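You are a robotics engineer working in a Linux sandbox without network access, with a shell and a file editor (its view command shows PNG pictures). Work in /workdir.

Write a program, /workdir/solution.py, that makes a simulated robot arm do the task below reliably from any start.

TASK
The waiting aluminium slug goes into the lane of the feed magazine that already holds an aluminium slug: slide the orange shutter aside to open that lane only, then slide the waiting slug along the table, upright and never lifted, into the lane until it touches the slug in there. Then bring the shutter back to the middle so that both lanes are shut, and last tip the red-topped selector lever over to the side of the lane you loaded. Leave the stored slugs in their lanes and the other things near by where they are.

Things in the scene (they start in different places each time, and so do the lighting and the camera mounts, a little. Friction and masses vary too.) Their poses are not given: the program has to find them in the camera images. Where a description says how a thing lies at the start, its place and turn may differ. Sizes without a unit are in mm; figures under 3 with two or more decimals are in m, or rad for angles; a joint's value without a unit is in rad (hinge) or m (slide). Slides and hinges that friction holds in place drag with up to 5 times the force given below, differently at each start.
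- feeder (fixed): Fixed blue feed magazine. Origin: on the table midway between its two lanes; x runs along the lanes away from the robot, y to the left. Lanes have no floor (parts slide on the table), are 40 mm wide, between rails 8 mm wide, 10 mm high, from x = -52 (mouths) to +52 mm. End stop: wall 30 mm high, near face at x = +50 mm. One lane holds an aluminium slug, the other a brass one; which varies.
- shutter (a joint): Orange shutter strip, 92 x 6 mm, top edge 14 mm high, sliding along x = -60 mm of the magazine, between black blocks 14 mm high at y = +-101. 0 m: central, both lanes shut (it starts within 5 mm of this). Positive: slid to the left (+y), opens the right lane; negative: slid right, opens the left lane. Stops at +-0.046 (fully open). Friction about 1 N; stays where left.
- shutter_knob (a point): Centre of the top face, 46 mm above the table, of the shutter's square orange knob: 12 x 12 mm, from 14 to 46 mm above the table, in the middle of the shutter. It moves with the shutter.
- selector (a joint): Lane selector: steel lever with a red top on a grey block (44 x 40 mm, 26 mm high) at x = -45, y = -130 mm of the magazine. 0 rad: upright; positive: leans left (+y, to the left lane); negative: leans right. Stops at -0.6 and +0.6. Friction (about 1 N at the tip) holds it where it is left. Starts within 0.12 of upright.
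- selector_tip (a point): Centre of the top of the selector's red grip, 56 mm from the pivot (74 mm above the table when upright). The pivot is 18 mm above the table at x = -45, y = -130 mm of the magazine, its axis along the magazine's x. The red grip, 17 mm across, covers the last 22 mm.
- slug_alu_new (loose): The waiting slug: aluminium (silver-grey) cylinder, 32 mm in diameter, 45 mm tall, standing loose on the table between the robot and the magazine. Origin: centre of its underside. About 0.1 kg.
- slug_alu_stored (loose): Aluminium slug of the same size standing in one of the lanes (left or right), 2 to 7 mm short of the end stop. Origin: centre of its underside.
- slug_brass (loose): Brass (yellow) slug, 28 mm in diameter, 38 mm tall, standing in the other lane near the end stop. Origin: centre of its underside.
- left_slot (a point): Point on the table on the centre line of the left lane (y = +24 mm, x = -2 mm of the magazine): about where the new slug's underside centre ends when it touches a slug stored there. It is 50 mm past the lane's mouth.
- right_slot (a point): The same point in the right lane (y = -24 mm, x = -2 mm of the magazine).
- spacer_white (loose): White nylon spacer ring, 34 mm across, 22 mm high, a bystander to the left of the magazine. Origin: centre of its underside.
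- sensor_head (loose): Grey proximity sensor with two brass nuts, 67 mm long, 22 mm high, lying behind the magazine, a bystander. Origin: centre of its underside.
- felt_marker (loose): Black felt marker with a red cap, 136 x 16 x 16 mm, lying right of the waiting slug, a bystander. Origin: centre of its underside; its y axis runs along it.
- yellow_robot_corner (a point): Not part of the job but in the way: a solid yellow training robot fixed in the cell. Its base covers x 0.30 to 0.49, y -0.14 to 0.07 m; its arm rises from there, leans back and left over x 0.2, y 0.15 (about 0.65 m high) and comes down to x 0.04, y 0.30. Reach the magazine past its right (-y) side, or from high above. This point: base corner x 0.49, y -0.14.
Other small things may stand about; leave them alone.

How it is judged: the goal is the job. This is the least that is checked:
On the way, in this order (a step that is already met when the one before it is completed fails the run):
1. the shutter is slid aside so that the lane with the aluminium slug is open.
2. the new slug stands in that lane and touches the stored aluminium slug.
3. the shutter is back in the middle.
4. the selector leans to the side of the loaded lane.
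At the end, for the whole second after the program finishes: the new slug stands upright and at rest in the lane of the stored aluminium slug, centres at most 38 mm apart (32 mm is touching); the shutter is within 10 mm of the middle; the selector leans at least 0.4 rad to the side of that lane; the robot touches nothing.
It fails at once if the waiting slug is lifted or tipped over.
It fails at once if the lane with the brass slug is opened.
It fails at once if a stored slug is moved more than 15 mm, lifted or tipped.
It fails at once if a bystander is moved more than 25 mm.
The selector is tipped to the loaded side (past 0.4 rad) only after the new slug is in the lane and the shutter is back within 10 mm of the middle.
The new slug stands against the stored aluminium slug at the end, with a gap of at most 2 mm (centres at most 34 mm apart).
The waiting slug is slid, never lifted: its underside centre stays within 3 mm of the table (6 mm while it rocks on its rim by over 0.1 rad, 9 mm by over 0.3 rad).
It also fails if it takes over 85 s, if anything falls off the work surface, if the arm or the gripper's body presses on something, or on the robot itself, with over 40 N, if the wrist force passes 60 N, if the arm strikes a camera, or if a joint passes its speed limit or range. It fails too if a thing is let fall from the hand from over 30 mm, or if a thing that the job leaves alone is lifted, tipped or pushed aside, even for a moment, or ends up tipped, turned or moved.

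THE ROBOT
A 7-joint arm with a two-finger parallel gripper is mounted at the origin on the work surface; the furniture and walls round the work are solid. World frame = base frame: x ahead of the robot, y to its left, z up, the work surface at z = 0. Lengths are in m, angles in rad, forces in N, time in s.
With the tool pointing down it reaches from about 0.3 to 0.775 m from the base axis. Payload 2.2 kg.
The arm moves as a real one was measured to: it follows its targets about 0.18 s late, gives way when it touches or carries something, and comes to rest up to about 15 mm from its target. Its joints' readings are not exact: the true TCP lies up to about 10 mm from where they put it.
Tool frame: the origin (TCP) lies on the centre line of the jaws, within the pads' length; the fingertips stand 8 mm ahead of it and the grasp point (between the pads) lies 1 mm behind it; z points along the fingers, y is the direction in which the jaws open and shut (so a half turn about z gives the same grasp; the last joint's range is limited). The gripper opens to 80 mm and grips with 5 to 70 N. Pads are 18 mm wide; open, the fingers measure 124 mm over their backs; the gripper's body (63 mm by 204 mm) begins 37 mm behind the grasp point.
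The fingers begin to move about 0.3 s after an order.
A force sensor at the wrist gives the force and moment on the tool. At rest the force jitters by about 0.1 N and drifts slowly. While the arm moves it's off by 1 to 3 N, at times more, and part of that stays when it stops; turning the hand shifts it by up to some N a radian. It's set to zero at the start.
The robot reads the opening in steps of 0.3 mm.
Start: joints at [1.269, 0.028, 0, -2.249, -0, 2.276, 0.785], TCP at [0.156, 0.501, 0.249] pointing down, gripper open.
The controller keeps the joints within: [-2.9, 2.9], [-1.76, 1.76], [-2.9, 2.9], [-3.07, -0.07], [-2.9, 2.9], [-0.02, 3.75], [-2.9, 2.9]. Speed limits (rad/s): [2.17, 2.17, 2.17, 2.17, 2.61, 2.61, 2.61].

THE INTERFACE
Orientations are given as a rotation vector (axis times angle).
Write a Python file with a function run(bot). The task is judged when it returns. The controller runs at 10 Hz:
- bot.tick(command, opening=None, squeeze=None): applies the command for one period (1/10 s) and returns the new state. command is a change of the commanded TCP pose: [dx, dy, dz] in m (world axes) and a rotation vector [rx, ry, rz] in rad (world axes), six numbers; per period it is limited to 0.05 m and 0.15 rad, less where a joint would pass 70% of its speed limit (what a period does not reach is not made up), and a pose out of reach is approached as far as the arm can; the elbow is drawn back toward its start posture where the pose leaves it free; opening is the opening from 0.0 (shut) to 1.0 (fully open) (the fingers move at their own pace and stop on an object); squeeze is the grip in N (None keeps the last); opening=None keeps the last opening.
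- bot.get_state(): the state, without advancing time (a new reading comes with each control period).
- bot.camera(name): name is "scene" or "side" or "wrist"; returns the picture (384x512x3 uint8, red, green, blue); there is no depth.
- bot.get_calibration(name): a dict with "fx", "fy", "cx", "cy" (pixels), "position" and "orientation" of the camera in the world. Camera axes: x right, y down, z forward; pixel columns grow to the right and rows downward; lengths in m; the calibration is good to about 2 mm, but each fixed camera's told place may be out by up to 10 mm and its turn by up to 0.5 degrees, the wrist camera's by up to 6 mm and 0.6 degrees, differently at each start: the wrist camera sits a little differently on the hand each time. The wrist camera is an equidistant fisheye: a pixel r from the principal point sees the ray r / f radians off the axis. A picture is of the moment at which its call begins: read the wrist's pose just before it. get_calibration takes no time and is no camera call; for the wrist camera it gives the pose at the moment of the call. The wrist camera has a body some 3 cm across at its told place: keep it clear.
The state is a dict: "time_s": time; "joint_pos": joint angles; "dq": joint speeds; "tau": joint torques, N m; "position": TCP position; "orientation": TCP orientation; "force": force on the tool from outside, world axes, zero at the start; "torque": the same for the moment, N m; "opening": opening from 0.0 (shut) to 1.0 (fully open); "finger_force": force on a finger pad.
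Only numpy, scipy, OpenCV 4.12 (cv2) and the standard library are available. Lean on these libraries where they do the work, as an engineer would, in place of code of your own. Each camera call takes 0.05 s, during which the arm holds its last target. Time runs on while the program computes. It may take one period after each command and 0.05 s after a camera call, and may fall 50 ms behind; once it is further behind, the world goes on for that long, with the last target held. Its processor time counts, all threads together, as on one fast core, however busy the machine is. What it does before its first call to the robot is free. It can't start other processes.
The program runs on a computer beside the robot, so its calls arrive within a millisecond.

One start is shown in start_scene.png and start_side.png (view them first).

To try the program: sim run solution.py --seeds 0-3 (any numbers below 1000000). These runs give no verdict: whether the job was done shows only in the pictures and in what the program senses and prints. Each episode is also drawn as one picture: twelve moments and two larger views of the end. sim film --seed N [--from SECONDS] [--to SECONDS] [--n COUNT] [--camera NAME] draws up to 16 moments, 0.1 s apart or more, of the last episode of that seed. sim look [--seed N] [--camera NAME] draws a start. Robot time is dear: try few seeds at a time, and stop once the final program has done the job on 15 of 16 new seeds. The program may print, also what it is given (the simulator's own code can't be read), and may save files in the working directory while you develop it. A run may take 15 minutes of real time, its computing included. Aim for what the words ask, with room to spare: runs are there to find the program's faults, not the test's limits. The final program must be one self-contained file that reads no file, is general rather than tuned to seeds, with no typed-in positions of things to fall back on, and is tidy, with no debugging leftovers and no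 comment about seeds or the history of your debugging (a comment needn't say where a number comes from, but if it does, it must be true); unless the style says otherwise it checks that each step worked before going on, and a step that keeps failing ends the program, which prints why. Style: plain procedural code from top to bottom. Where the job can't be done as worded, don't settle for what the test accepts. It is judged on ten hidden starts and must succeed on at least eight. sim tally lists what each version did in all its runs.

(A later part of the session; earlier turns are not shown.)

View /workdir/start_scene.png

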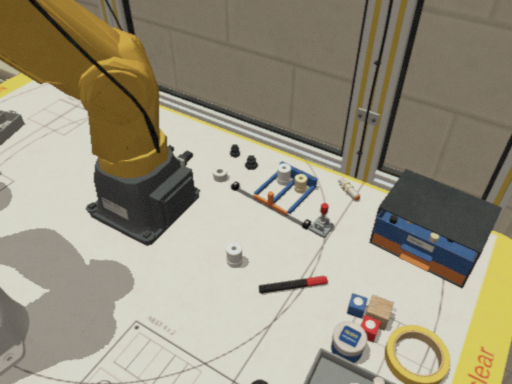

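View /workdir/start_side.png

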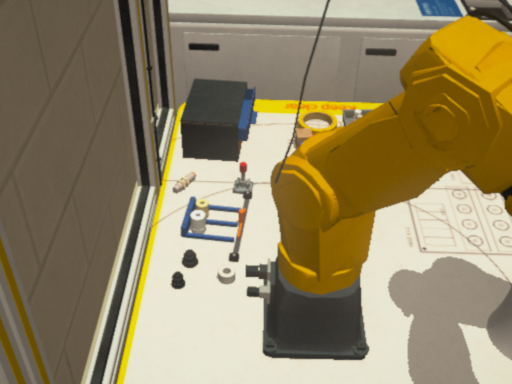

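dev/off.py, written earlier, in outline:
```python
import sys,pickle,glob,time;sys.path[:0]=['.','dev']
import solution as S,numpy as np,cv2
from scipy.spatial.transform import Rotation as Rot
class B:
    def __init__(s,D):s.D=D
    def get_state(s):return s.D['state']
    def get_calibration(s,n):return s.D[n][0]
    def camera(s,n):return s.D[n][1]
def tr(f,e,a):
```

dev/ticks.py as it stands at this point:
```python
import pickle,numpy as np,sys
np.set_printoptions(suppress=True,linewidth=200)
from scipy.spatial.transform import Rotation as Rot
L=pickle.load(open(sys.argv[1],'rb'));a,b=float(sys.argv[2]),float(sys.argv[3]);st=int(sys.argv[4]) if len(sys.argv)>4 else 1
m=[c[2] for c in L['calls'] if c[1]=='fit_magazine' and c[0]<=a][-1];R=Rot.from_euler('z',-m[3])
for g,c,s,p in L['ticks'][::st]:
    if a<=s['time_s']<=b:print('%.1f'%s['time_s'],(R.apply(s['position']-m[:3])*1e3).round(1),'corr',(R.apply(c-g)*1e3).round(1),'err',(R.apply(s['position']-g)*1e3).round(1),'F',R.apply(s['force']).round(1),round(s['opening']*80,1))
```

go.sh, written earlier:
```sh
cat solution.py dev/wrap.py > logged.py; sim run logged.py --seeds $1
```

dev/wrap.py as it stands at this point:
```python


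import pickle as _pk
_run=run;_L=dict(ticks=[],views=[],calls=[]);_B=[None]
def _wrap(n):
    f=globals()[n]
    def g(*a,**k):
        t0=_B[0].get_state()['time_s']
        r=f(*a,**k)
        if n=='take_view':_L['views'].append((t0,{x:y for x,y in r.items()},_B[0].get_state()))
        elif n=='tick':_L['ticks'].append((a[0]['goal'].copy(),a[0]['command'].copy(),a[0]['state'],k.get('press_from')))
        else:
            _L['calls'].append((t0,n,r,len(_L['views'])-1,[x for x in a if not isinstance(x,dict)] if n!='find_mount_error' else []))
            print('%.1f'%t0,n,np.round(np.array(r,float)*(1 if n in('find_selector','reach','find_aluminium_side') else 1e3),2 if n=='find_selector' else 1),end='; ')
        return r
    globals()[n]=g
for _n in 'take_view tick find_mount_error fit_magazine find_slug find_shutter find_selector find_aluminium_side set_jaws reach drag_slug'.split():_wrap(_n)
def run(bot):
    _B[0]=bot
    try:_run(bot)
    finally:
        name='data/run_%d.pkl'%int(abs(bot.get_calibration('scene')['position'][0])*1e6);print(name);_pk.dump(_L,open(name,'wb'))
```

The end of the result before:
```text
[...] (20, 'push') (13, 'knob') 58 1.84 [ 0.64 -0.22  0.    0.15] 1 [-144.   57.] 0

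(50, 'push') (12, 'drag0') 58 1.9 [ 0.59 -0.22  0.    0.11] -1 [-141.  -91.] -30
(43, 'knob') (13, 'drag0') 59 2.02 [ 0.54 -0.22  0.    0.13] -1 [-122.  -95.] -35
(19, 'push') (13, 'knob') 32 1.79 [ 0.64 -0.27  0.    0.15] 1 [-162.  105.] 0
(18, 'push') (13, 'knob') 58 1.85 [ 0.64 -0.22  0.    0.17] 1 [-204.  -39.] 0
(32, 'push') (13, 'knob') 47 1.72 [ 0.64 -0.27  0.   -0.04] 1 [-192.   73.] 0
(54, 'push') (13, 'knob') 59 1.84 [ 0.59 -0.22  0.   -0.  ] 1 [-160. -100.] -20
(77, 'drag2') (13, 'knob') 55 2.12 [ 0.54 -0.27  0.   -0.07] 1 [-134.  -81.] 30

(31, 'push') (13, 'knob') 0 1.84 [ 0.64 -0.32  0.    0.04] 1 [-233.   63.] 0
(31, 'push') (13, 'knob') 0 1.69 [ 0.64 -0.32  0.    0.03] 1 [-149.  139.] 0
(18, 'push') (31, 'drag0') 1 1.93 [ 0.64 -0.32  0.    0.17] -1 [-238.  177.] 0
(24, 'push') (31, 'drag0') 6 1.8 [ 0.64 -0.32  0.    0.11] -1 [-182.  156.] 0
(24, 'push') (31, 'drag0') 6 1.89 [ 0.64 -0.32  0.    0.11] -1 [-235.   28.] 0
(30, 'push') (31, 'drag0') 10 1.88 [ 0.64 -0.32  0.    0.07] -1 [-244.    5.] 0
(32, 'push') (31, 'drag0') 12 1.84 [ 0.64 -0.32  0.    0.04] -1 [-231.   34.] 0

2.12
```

```bash
cd /workdir; sed -i "s/print('%.1f'%t0,n,/print('%.0f'%t0,n.replace('find_','').replace('fit_magazine','M').replace('set_',''),/" dev/wrap.py; sed -i '1a import numpy as _np;_np.set_printoptions(suppress=True)' dev/wrap.py; sh go.sh 1; sh go.sh 4-8; python3 dev/stats.py 6
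```

```text
seed 1: ran (61.08 s, 0.43 s of it while the program computed)
  peaks (forces smoothed over 0.04 s; joint_speed as a share of its limit): {'wrist_N': 10.74, 'joint_speed': 0.48}
  printed:
    0 mount_error [2.3 3.  1.8]; 9 M [ 627.3 -254.8    0.4   98.1]; 9 slug [-161.  -93.]; 11 M [ 627.5 -249.4    2.5   94.4]; 11 aluminium_side -1.0; 11 shutter 4.4; 11 reach 1.0; 14 jaws 11.9; 17 jaws 30.1; 20 M [ 627.5 -249.4    2.6   96.4]; 20 shutter 45.1; 21 slug [-158.5  -96.5]; 21 reach 1.0; 24 jaws 31.0; 25 drag_slug [-34.  -24.6]; 32 jaws 41.9; 34 M [ 627.4 -249.     2.6   94.7]; 34 slug [-32.5 -25.6]; 34 slug [-32.5 -25.6]; 34 slug [ 29.5 -24. ]; 34 reach 1.0; 42 M [ 627.5 -249.3    2.6   92.8]; 42 slug [ -1.1 -21.6]; 42 slug [ 31.5 -24. ]; 42 shutter 44.9; 42 reach 1.0; 45 jaws 11.9; 47 jaws 30.1; 50 M [ 627.4 -249.4    2.5   96.2]; 50 shutter 1.6; 51 M [ 629.5 -249.2    1.4   91.3]; 51 selector 0.01; 51 reach 1.0; 60 M [ 629.4 -249.4    1.2   93.6]; 60 selector -0.68; done: right lane loaded
    data/run_86899.pkl
seed 1 drawn, picture: /workdir/pics/film_24_1.png
1 run
seed 4: ran (46.37 s, 0.42 s of it while the program computed)
  peaks (forces smoothed over 0.04 s; joint_speed as a share of its limit): {'wrist_N': 7.99, 'joint_speed': 0.51}
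  printed:
    0 mount_error [-0.5 -1.1 -4.7]; 9 M [ 599.9 -327.3    1.4 -140.3]; 9 slug [-128.   47.]; 11 M [ 600.6 -321.8    2.6 -142.4]; 11 aluminium_side -1.0; 11 shutter -2.9; 11 reach 1.0; 14 jaws 11.9; 16 jaws 30.1; 19 M [ 600.9 -321.9    2.8 -146.3]; 19 shutter 45.4; 20 slug [-127.5   45.5]; 20 reach 1.0; 23 jaws 31.0; 24 drag_slug [-33.8 -24.6]; 29 jaws 41.9; 31 M [ 601.  -321.4    2.6 -144. ]; 31 slug [-33.3 -25.1]; 31 slug [-33.3 -25.1]; 31 slug [ 30.5 -23.5]; 31 reach 1.0; 38 M [ 600.8 -321.7    3.  -147.5]; 38 slug [  0.  -21.6]; 38 slug [ 33. -23.]; 38 reach 1.0; 45 M [ 600.9 -321.5    2.9 -151.6]; stopped: an aluminium slug is not to be seen where it should be
    data/run_93832.pkl
seed 5: ran (60.53 s, 0.38 s of it while the program computed)
  peaks (forces smoothed over 0.04 s; joint_speed as a share of its limit): {'wrist_N': 9.65, 'joint_speed': 0.5}
  printed:
    0 mount_error [-4.9 -2.4 -2.1]; 9 M [ 633.3 -307.8    0.8  -87.9]; 9 slug [-223.   61.]; 11 M [ 634.  -302.2    1.6  -96. ]; 11 aluminium_side 1.0; 11 shutter -4.9; 11 reach 1.0; 14 jaws 11.9; 16 jaws 30.1; 18 M [ 633.9 -302.3    2.6  -99.9]; 18 shutter -46.0; 20 slug [-226.    52.5]; 20 reach 1.0; 23 jaws 31.0; 24 drag_slug [-33.8  23.6]; 29 jaws 41.9; 32 M [ 634.  -302.3    1.7  -98.7]; 32 slug [-30.8  22.1]; 32 slug [-30.8  22.1]; 32 slug [26.  23.5]; 32 reach 1.0; 40 M [ 634.  -302.4    1.8 -103.3]; 40 slug [-2.  25.6]; 40 slug [29.5 24. ]; 40 shutter -46.2; 40 reach 1.0; 43 jaws 11.9; 46 jaws 30.1; 49 M [ 634.2 -302.4    2.1 -100.1]; 49 shutter -1.2; 50 M [ 636.8 -302.7    2.2  -96. ]; 50 selector 0.07; 50 reach 1.0; 59 M [ 637.  -302.9    1.9  -98.9]; 59 selector 0.64; done: left lane loaded
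    data/run_95989.pkl
seed 6: ran (58.33 s, 0.38 s of it while the program computed)
  peaks (forces smoothed over 0.04 s; joint_speed as a share of its limit): {'wrist_N': 8.63, 'joint_speed': 0.48}
  printed:
    0 mount_error [-0.2 -2.9  4.6]; 9 M [ 624.2 -255.1    1.9  -58.3]; 9 slug [-185.   31.]; 11 M [ 625.3 -249.9    2.3  -61.7]; 11 aluminium_side 1.0; 11 shutter -0.6; 11 reach 1.0; 14 jaws 11.9; 16 jaws 30.1; 18 M [ 625.4 -249.8    2.8  -62.7]; 18 shutter -46.0; 20 slug [-187.    26.5]; 20 reach 1.0; 23 jaws 31.0; 23 drag_slug [-33.8  23.8]; 28 jaws 41.9; 30 M [ 625.4 -250.1    2.4  -66.2]; 30 slug [-31.3  22.3]; 30 slug [-31.3  22.3]; 30 slug [31.  24.5]; 30 reach 1.0; 38 M [ 625.4 -250.     3.1  -64.3]; 38 slug [ 0.7 25.3]; 38 slug [32.5 24.5]; 38 shutter -45.7; 38 reach 1.0; 42 jaws 11.9; 45 jaws 30.1; 47 M [ 625.4 -250.1    2.9  -63.9]; 47 shutter -1.9; 49 M [ 627.2 -250.2    2.2  -67.7]; 49 selector 0.02; 49 reach 1.0; 57 M [ 627.5 -250.3    1.7  -68. ]; 57 selector 0.67; done: left lane loaded
    data/run_86133.pkl
seed 7: ran (48.47 s, 0.42 s of it while the program computed)
  peaks (forces smoothed over 0.04 s; joint_speed as a share of its limit): {'wrist_N': 7.95, 'joint_speed': 0.51}
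  printed:
    0 mount_error [-0.7  0.7  2.3]; 9 M [ 547.3 -299.4   -0.2  -95.5]; 9 slug [-140.  -70.]; 11 M [ 547.8 -293.3    0.7 -102.4]; 11 aluminium_side -1.0; 11 shutter 0.1; 11 reach 1.0; 14 jaws 11.9; 16 jaws 30.1; 19 M [ 547.7 -293.4    1.1 -104.6]; 19 shutter 45.4; 20 slug [-138.5  -74. ]; 20 reach 1.0; 23 jaws 31.0; 24 drag_slug [-34.1 -24.4]; 31 jaws 41.9; 33 M [ 548.1 -293.     1.2 -106.9]; 33 slug [-34.1 -23.9]; 33 slug [-34.1 -23.9]; 33 slug [ 30. -23.]; 33 reach 1.0; 40 M [ 547.9 -293.1    1.  -107.8]; 40 slug [ -0.1 -20.4]; 40 slug [ 33. -23.]; 40 reach 1.0; 47 M [ 547.9 -292.9    1.2 -107.5]; stopped: an aluminium slug is not to be seen where it should be
    data/run_119801.pkl
seed 8: ran (59.61 s, 0.36 s of it while the program computed)
  peaks (forces smoothed over 0.04 s; joint_speed as a share of its limit): {'wrist_N': 10.15, 'joint_speed': 0.49}
  printed:
    0 mount_error [0.9 1.3 2. ]; 9 M [ 571.2 -292.3    0.8   53. ]; 9 slug [-158.   55.]; 11 M [ 571.1 -286.3    0.5   45.7]; 11 aluminium_side 1.0; 11 shutter -0.4; 11 reach 1.0; 14 jaws 11.9; 16 jaws 30.1; 19 M [ 571.4 -286.3    1.6   39.3]; 19 shutter -46.1; 20 slug [-161.5   49.5]; 20 reach 1.0; 23 jaws 31.0; 24 drag_slug [-34.2  23.5]; 28 jaws 41.9; 31 M [ 571.  -286.5    1.2   41.3]; 31 slug [-31.7  22. ]; 31 slug [-31.7  22. ]; 31 slug [30. 24.]; 31 reach 1.0; 39 M [ 571.4 -286.3    0.8   41.9]; 39 slug [ 0.8 25.5]; 39 slug [33. 24.]; 39 shutter -46.4; 39 reach 1.0; 43 jaws 11.9; 45 jaws 30.1; 48 M [ 571.2 -286.6    0.9   41.2]; 48 shutter -0.7; 49 M [ 574.  -286.1   -0.7   38.7]; 49 selector 0.02; 49 reach 1.0; 58 M [ 573.9 -286.8   -0.2   37.5]; 58 selector 0.62; done: left lane loaded
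    data/run_117371.pkl
seed 4 drawn, picture: /workdir/pics/film_29_4.png
seed 5 drawn, picture: /workdir/pics/film_29_5.png
seed 6 drawn, picture: /workdir/pics/film_29_6.png
seed 7 drawn, picture: /workdir/pics/film_29_7.png
seed 8 drawn, picture: /workdir/pics/film_29_8.png
5 run
data/run_86899.pkl mag [ 0.627 -0.249  0.003  0.094] T 59.7 yellow clr 33 at 39.8 Fmax 9.3 at 56.7
   descent err [4.7 4.4] Fdesc 0.9 zmin 31.7 | drag z -0.9 0.6 Fz 0.3 5.8 Fxy 2.8 yerr 0.8
   peaks [0.84, 0.74, 0.76, 0.76, 0.88, 0.89, 0.84] sel [(0.01, 0.7), (-0.68, 0.8)] col 0.23
data/run_93832.pkl mag [ 0.601 -0.322  0.003 -0.142] T 45.0 yellow clr 70 at 8.0 Fmax 7.2 at 15.1
   descent err [5.1 2.8] Fdesc 0.8 zmin 31.3 | drag z -0.1 1.3 Fz 2.1 4.2 Fxy 2.1 yerr 0.6
   peaks [0.49, 0.63, 0.72, 0.72, 0.85, 0.74, 0.81] sel [] col 0.17
data/run_119801.pkl mag [ 0.548 -0.293  0.001 -0.102] T 47.1 yellow clr 77 at 9.9 Fmax 8.7 at 26.7
   descent err [5.2 2.9] Fdesc 0.6 zmin 32.5 | drag z -0.4 1.2 Fz 0.6 8.4 Fxy 2.3 yerr 0.7
   peaks [0.73, 0.69, 0.77, 0.77, 0.87, 0.79, 0.82] sel [] col 0.24
data/run_95989.pkl mag [ 0.634 -0.302  0.002 -0.096] T 59.2 yellow clr 48 at 29.3 Fmax 7.3 at 45.2
   descent err [6.4 3.5] Fdesc 1.0 zmin 30.4 | drag z -0.1 2.2 Fz 2.0 3.9 Fxy 2.3 yerr 0.7
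   peaks [0.81, 0.67, 0.73, 0.73, 0.81, 0.68, 0.77] sel [(0.07, 0.67), (0.64, 0.81)] col -0.23
data/run_86133.pkl mag [ 0.625 -0.25   0.002 -0.062] T 57.0 yellow clr 49 at 35.9 Fmax 8.5 at 54.6
   descent err [6.1 3.4] Fdesc 1.1 zmin 31.2 | drag z -0.0 1.8 Fz 2.2 4.3 Fxy 1.9 yerr 0.8
   peaks [0.53, 0.62, 0.69, 0.69, 0.86, 0.71, 0.8] sel [(0.02, 0.74), (0.67, 0.85)] col -0.14
data/run_117371.pkl mag [ 0.571 -0.286  0.     0.046] T 58.3 yellow clr 67 at 8.3 Fmax 9.8 at 54.9
   descent err [5.9 4. ] Fdesc 0.8 zmin 32.4 | drag z -0.0 1.5 Fz 1.7 3.5 Fxy 1.2 yerr 0.5
   peaks [0.68, 0.7, 0.73, 0.73, 0.84, 0.77, 0.82] sel [(0.02, 0.82), (0.62, 0.86)] col -0.24
```

```bash
cd /workdir; cat > dev/o6.py <<'E'
from off import *
sys.settrace(None);rows=[]
for f in ('93832','119801','86133'):
    L=pickle.load(open('data/run_%s.pkl'%f,'rb'));r=[]
    ms={c[3]:c[2] for c in L['calls'] if c[1]=='fit_magazine'}
    for k in (6,7,8):
        v=L['views'][k][1];y=.024 if f=='86133' else -.024;xs=np.arange(-.055,.06,.00025);ys=y+np.arange(-.03,.03,.00025)
        im=S.top_view(v,v['picture'],ms[k],xs,ys,.045)[...,::-1].transpose(1,0,2).copy();im=cv2.convertScaleAbs(im,alpha=1.5)
        for c in L['calls']:
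            if c[1]=='find_slug' and c[3]==k:cv2.circle(im,(int((c[2][0]-xs[0])/.00025),int((c[2][1]-ys[0])/.00025)),64,(0,255,0))
        r.append(im)
    rows.append(np.hstack(r))
r=[cv2.convertScaleAbs(pickle.load(open('data/run_%s.pkl'%f,'rb'))['views'][k][1]['picture'][:,26:486,::-1],alpha=1.5) for f,k in(('93832',2),('86133',2),('86133',3))]
cv2.imwrite('pics/t.png',np.vstack(rows+[np.hstack(r)]))
E
python3 dev/o6.py; python3 dev/ticks.py data/run_119801.pkl 37 38.6;python3 dev/ticks.py data/run_119801.pkl 42 46 2; python3 dev/ticks.py data/run_119801.pkl 24.5 29 2
```

View /workdir/pics/t.png

```text
37.0 [-57.8 -21.9  33.5] corr [ 6.  -1.9 -5.7] err [-4.6 -0.9 -0.5] F [-0.3  0.1  0.7] 0.3
37.1 [-55.2 -21.9  33.5] corr [ 6.  -1.6 -5.6] err [-4.6 -0.9 -0.5] F [-0.1 -0.5  0.6] 0.3
37.2 [-52.6 -21.7  33.5] corr [ 5.9 -1.4 -5.4] err [-4.6 -0.7 -0.5] F [-0.3 -0.3  0.6] 0.3
37.3 [-50.1 -21.4  33.5] corr [ 5.9 -1.3 -5.3] err [-4.6 -0.4 -0.5] F [-0.7 -0.   0.3] 0.3
37.4 [-47.7 -21.3  33.5] corr [ 6.  -1.3 -5.2] err [-4.5 -0.3 -0.5] F [-0.2  0.   0.2] 0.3
37.5 [-45.2 -21.2  33.5] corr [ 6.1 -1.3 -5. ] err [-4.3 -0.2 -0.5] F [-0.3  0.  -0.1] 0.3
37.6 [-42.8 -21.1  33.5] corr [ 6.1 -1.3 -4.9] err [-3.9 -0.1 -0.5] F [-0.5 -0.3  0.1] 0.3
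37.7 [-40.5 -21.   33.5] corr [ 6.1 -1.3 -4.8] err [-3.4 -0.  -0.5] F [-0.2 -0.1  0. ] 0.3
37.8 [-38.4 -20.9  33.5] corr [ 6.1 -1.3 -4.7] err [-2.8  0.1 -0.5] F [-0.2  0.3 -0.1] 0.3
37.9 [-36.5 -20.9  33.5] corr [ 5.9 -1.4 -4.6] err [-2.2  0.1 -0.5] F [-0.3 -0.2  0.6] 0.3
38.0 [-34.9 -20.9  33.6] corr [ 5.8 -1.4 -4.5] err [-1.7  0.1 -0.4] F [-0.3 -0.2  0.2] 0.3
38.1 [-33.7 -21.   33.6] corr [ 5.7 -1.4 -4.4] err [-1.   0.  -0.4] F [-0.5  0.   0.2] 0.3
38.2 [-33.  -21.   33.6] corr [ 5.7 -1.4 -4.3] err [-0.5 -0.  -0.4] F [-0.4  0.1  0.1] 0.3
38.3 [-32.6 -21.2  33.6] corr [ 5.7 -1.4 -4.1] err [-0.1 -0.2 -0.4] F [-0.5  0.   0.2] 0.3
38.4 [-32.4 -21.2  33.6] corr [ 5.7 -1.3 -4. ] err [ 1.3 -0.2 -0.4] F [-0.5 -0.1  0.1] 0.3
38.5 [-32.4 -21.2  33.6] corr [ 5.7 -1.2 -3.9] err [ 4.3 -0.2 -0.3] F [-0.5 -0.2  0. ] 0.3
42.2 [-43.6 -20.4  87.6] corr [-5.6  0.6  0.4] err [-1.   0.6  7.2] F [ 0.1 -0.3  0.1] 0.3
42.4 [-44.8 -20.3  84.7] corr [-4.4  0.2 -2. ] err [-2.2  0.7 11.9] F [-0.1 -0.5  0.5] 0.3
42.6 [-45.3 -20.3  76.3] corr [-3.  -0.1 -5.4] err [-2.8  0.7 12. ] F [-0.1 -0.3  0.4] 0.3
42.8 [-46.7 -19.6  63.6] corr [-1.1 -0.6 -5.8] err [-4.1  1.4  8.1] F [-0.2  0.5  0.2] 0.3
43.0 [-47.8 -19.   53.8] corr [ 1.7 -1.7 -4.4] err [-5.2  2.   6.6] F [ 0.1 -0.3 -0.2] 0.3
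43.2 [-47. -19.  48.] corr [ 4.5 -2.9 -4.6] err [-4.4  2.   7.6] F [ 0.3 -0.2  0.3] 0.3
43.4 [-44.3 -19.6  42.2] corr [ 5.5 -3.7 -6.5] err [-1.7  1.4  6.4] F [-0.1 -0.1  0.1] 0.3
43.6 [-43.  -19.9  35.8] corr [ 5.2 -4.1 -7. ] err [-0.4  1.1  1.8] F [ 0.2 -0.4 -0.3] 0.3
43.8 [-42.4 -20.3  33.1] corr [ 5.1 -4.5 -6.1] err [-0.4  0.7 -0.9] F [-0.   0.1 -0.1] 0.3
44.0 [-41.1 -21.3  34. ] corr [ 4.6 -4.5 -5.7] err [-2.5 -0.3 -0. ] F [-0.1 -0.1 -0.3] 0.3
44.2 [-38.3 -21.8  34.9] corr [ 4.5 -3.8 -6.4] err [-4.6 -0.8  0.9] F [ 0.1 -0.1 -0. ] 0.3
44.4 [-33.7 -21.2  34.2] corr [ 4.9 -3.5 -6.8] err [-4.4 -0.2  0.2] F [-0.5 -0.2  0.4] 0.3
44.6 [-30.4 -20.9  33.6] corr [ 5.  -3.8 -6.3] err [-3.   0.1 -0.4] F [-3.2 -0.3  1.3] 0.3
44.8 [-30.2 -21.3  33.7] corr [ 6.8 -3.6 -6.2] err [-2.8 -0.3 -0.3] F [-4.1 -0.5  1.3] 0.3
45.0 [-30.  -21.6  33.8] corr [ 8.3 -3.3 -6. ] err [-2.6 -0.6 -0.2] F [-4.6 -0.5  1.3] 0.3
45.2 [-28.8 -22.1  33.5] corr [ 9.2 -2.7 -5.9] err [ 0.1 -1.  -0.5] F [-4.5 -0.8  1.7] 0.3
45.4 [-28.9 -22.2  33.4] corr [ 9.5 -2.1 -5.6] err [ 7.6 -0.6 -0.4] F [-4.1 -0.4  1.8] 0.3
45.6 [-29.4 -23.   33.3] corr [ 6.2 -1.6 -5.3] err [12.1 -1.  -0.5] F [-2.1 -0.5  1.3] 0.3
45.8 [-30.2 -23.3  32.8] corr [ 5.9 -1.7 -5.4] err [ 11.2  -1.3 -15.5] F [-0.3  0.1 -0.4] 0.3
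46.0 [-28.7 -24.7  40.6] corr [ 5.9 -1.7 -5.4] err [ 12.7  -2.7 -34.8] F [-0.7  0.2 -1. ] 0.3
24.6 [-137.6  -74.    38.8] corr [-0.3 -0.4 -7.4] err [ 0.6  0.8 -0. ] F [-0.4 -0.6  2.3] 31.0
24.8 [-137.6  -74.    38.8] corr [-0.6 -0.9 -8.3] err [ 0.5  0.7 -0.1] F [-0.  -0.1  3.2] 31.0
25.0 [-137.6  -74.    38.8] corr [-0.9 -1.2 -8.8] err [ 3.6 -1.1 -0.1] F [ 0.3 -0.   3.9] 31.0
25.2 [-137.7  -74.    38.7] corr [-2.  -1.1 -8.9] err [11.  -5.6 -0.1] F [ 1.1 -0.2  6. ] 31.0
25.4 [-141.8  -72.5   38.7] corr [-6.7  1.5 -7.5] err [16.3 -9.7 -0.2] F [ 1.9 -0.7  6.7] 31.0
25.6 [-154.   -66.2   38.6] corr [-10.5   4.4  -6.5] err [12.9 -8.7 -0.3] F [ 1.1 -1.2  5.8] 31.0
25.8 [-166.3  -58.4   38.5] corr [-10.8   5.2  -6.5] err [ 6.2 -4.2 -0.3] F [ 0.4 -0.7  5.5] 31.0
26.0 [-173.2  -53.6   38.5] corr [-10.1   4.6  -6.5] err [ 0.2 -1.2 -0.3] F [ 0.3 -0.6  5. ] 31.0
26.2 [-174.6  -51.2   38.4] corr [-9.3  3.8 -6.5] err [-0.7 -6.6 -0.4] F [ 0.1 -1.9  6.1] 31.0
26.4 [-174.5  -46.2   38.5] corr [-8.7  4.6 -6.5] err [ -0.  -12.2  -0.3] F [-0.3 -1.5  7.5] 31.0
26.6 [-174.6  -37.7   38.6] corr [-8.8  7.6 -6.5] err [  0.3 -11.6  -0.3] F [ 0.5 -2.   6.5] 31.0
26.8 [-175.8  -27.4   38.6] corr [-8.7  9.4 -6.5] err [-1.5 -2.5 -0.3] F [-0.6 -1.1  6.2] 31.0
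27.0 [-176.4  -22.7   38.6] corr [-7.6  7.9 -6.5] err [-6.7  2.1 -0.3] F [-0.6 -1.4  5.5] 31.0
27.2 [-174.6  -21.2   38.7] corr [-5.1  5.9 -7.2] err [-13.2   3.6  -0.2] F [-0.6 -0.8  1.1] 31.0
27.4 [-170.1  -18.4   38.8] corr [-0.1  2.8 -8.9] err [-19.1   6.4  -0.1] F [-1.1 -0.1  0.6] 31.0
27.6 [-157.1  -19.9   38.9] corr [  4.6  -1.1 -10.8] err [-17.5   4.9   0.1] F [-0.8  0.5  2.9] 31.0
27.8 [-140.7  -23.7   39.2] corr [  5.9  -1.4 -11.6] err [-12.1   1.2   0.3] F [-1.3 -0.   4. ] 31.0
28.0 [-127.7  -24.1   39.3] corr [  5.1  -1.1 -11.6] err [-8.6  0.7  0.4] F [-0.9 -0.6  3.6] 31.0
28.2 [-118.5  -23.8   39.3] corr [  4.9  -1.6 -11.6] err [-6.   1.   0.5] F [-1.5 -0.2  4.3] 31.0
28.4 [-112.4  -24.3   39.4] corr [  5.1  -2.  -11.4] err [-2.4  0.5  0.5] F [-0.8  0.1  4.8] 31.0
28.6 [-109.8  -24.8   39.4] corr [  5.2  -2.  -11.1] err [-0.4  0.   0.5] F [-1.3  0.2  4.7] 31.0
28.8 [-108.4  -24.9   39.4] corr [  4.6  -1.9 -10.9] err [-3.5 -0.1  0.5] F [-1.2 -0.   4.5] 31.0
29.0 [-104.5  -24.9   39.4] corr [  4.6  -1.8 -10.8] err [-7.5 -0.1  0.6] F [-1.2 -0.4  4.2] 31.0
```

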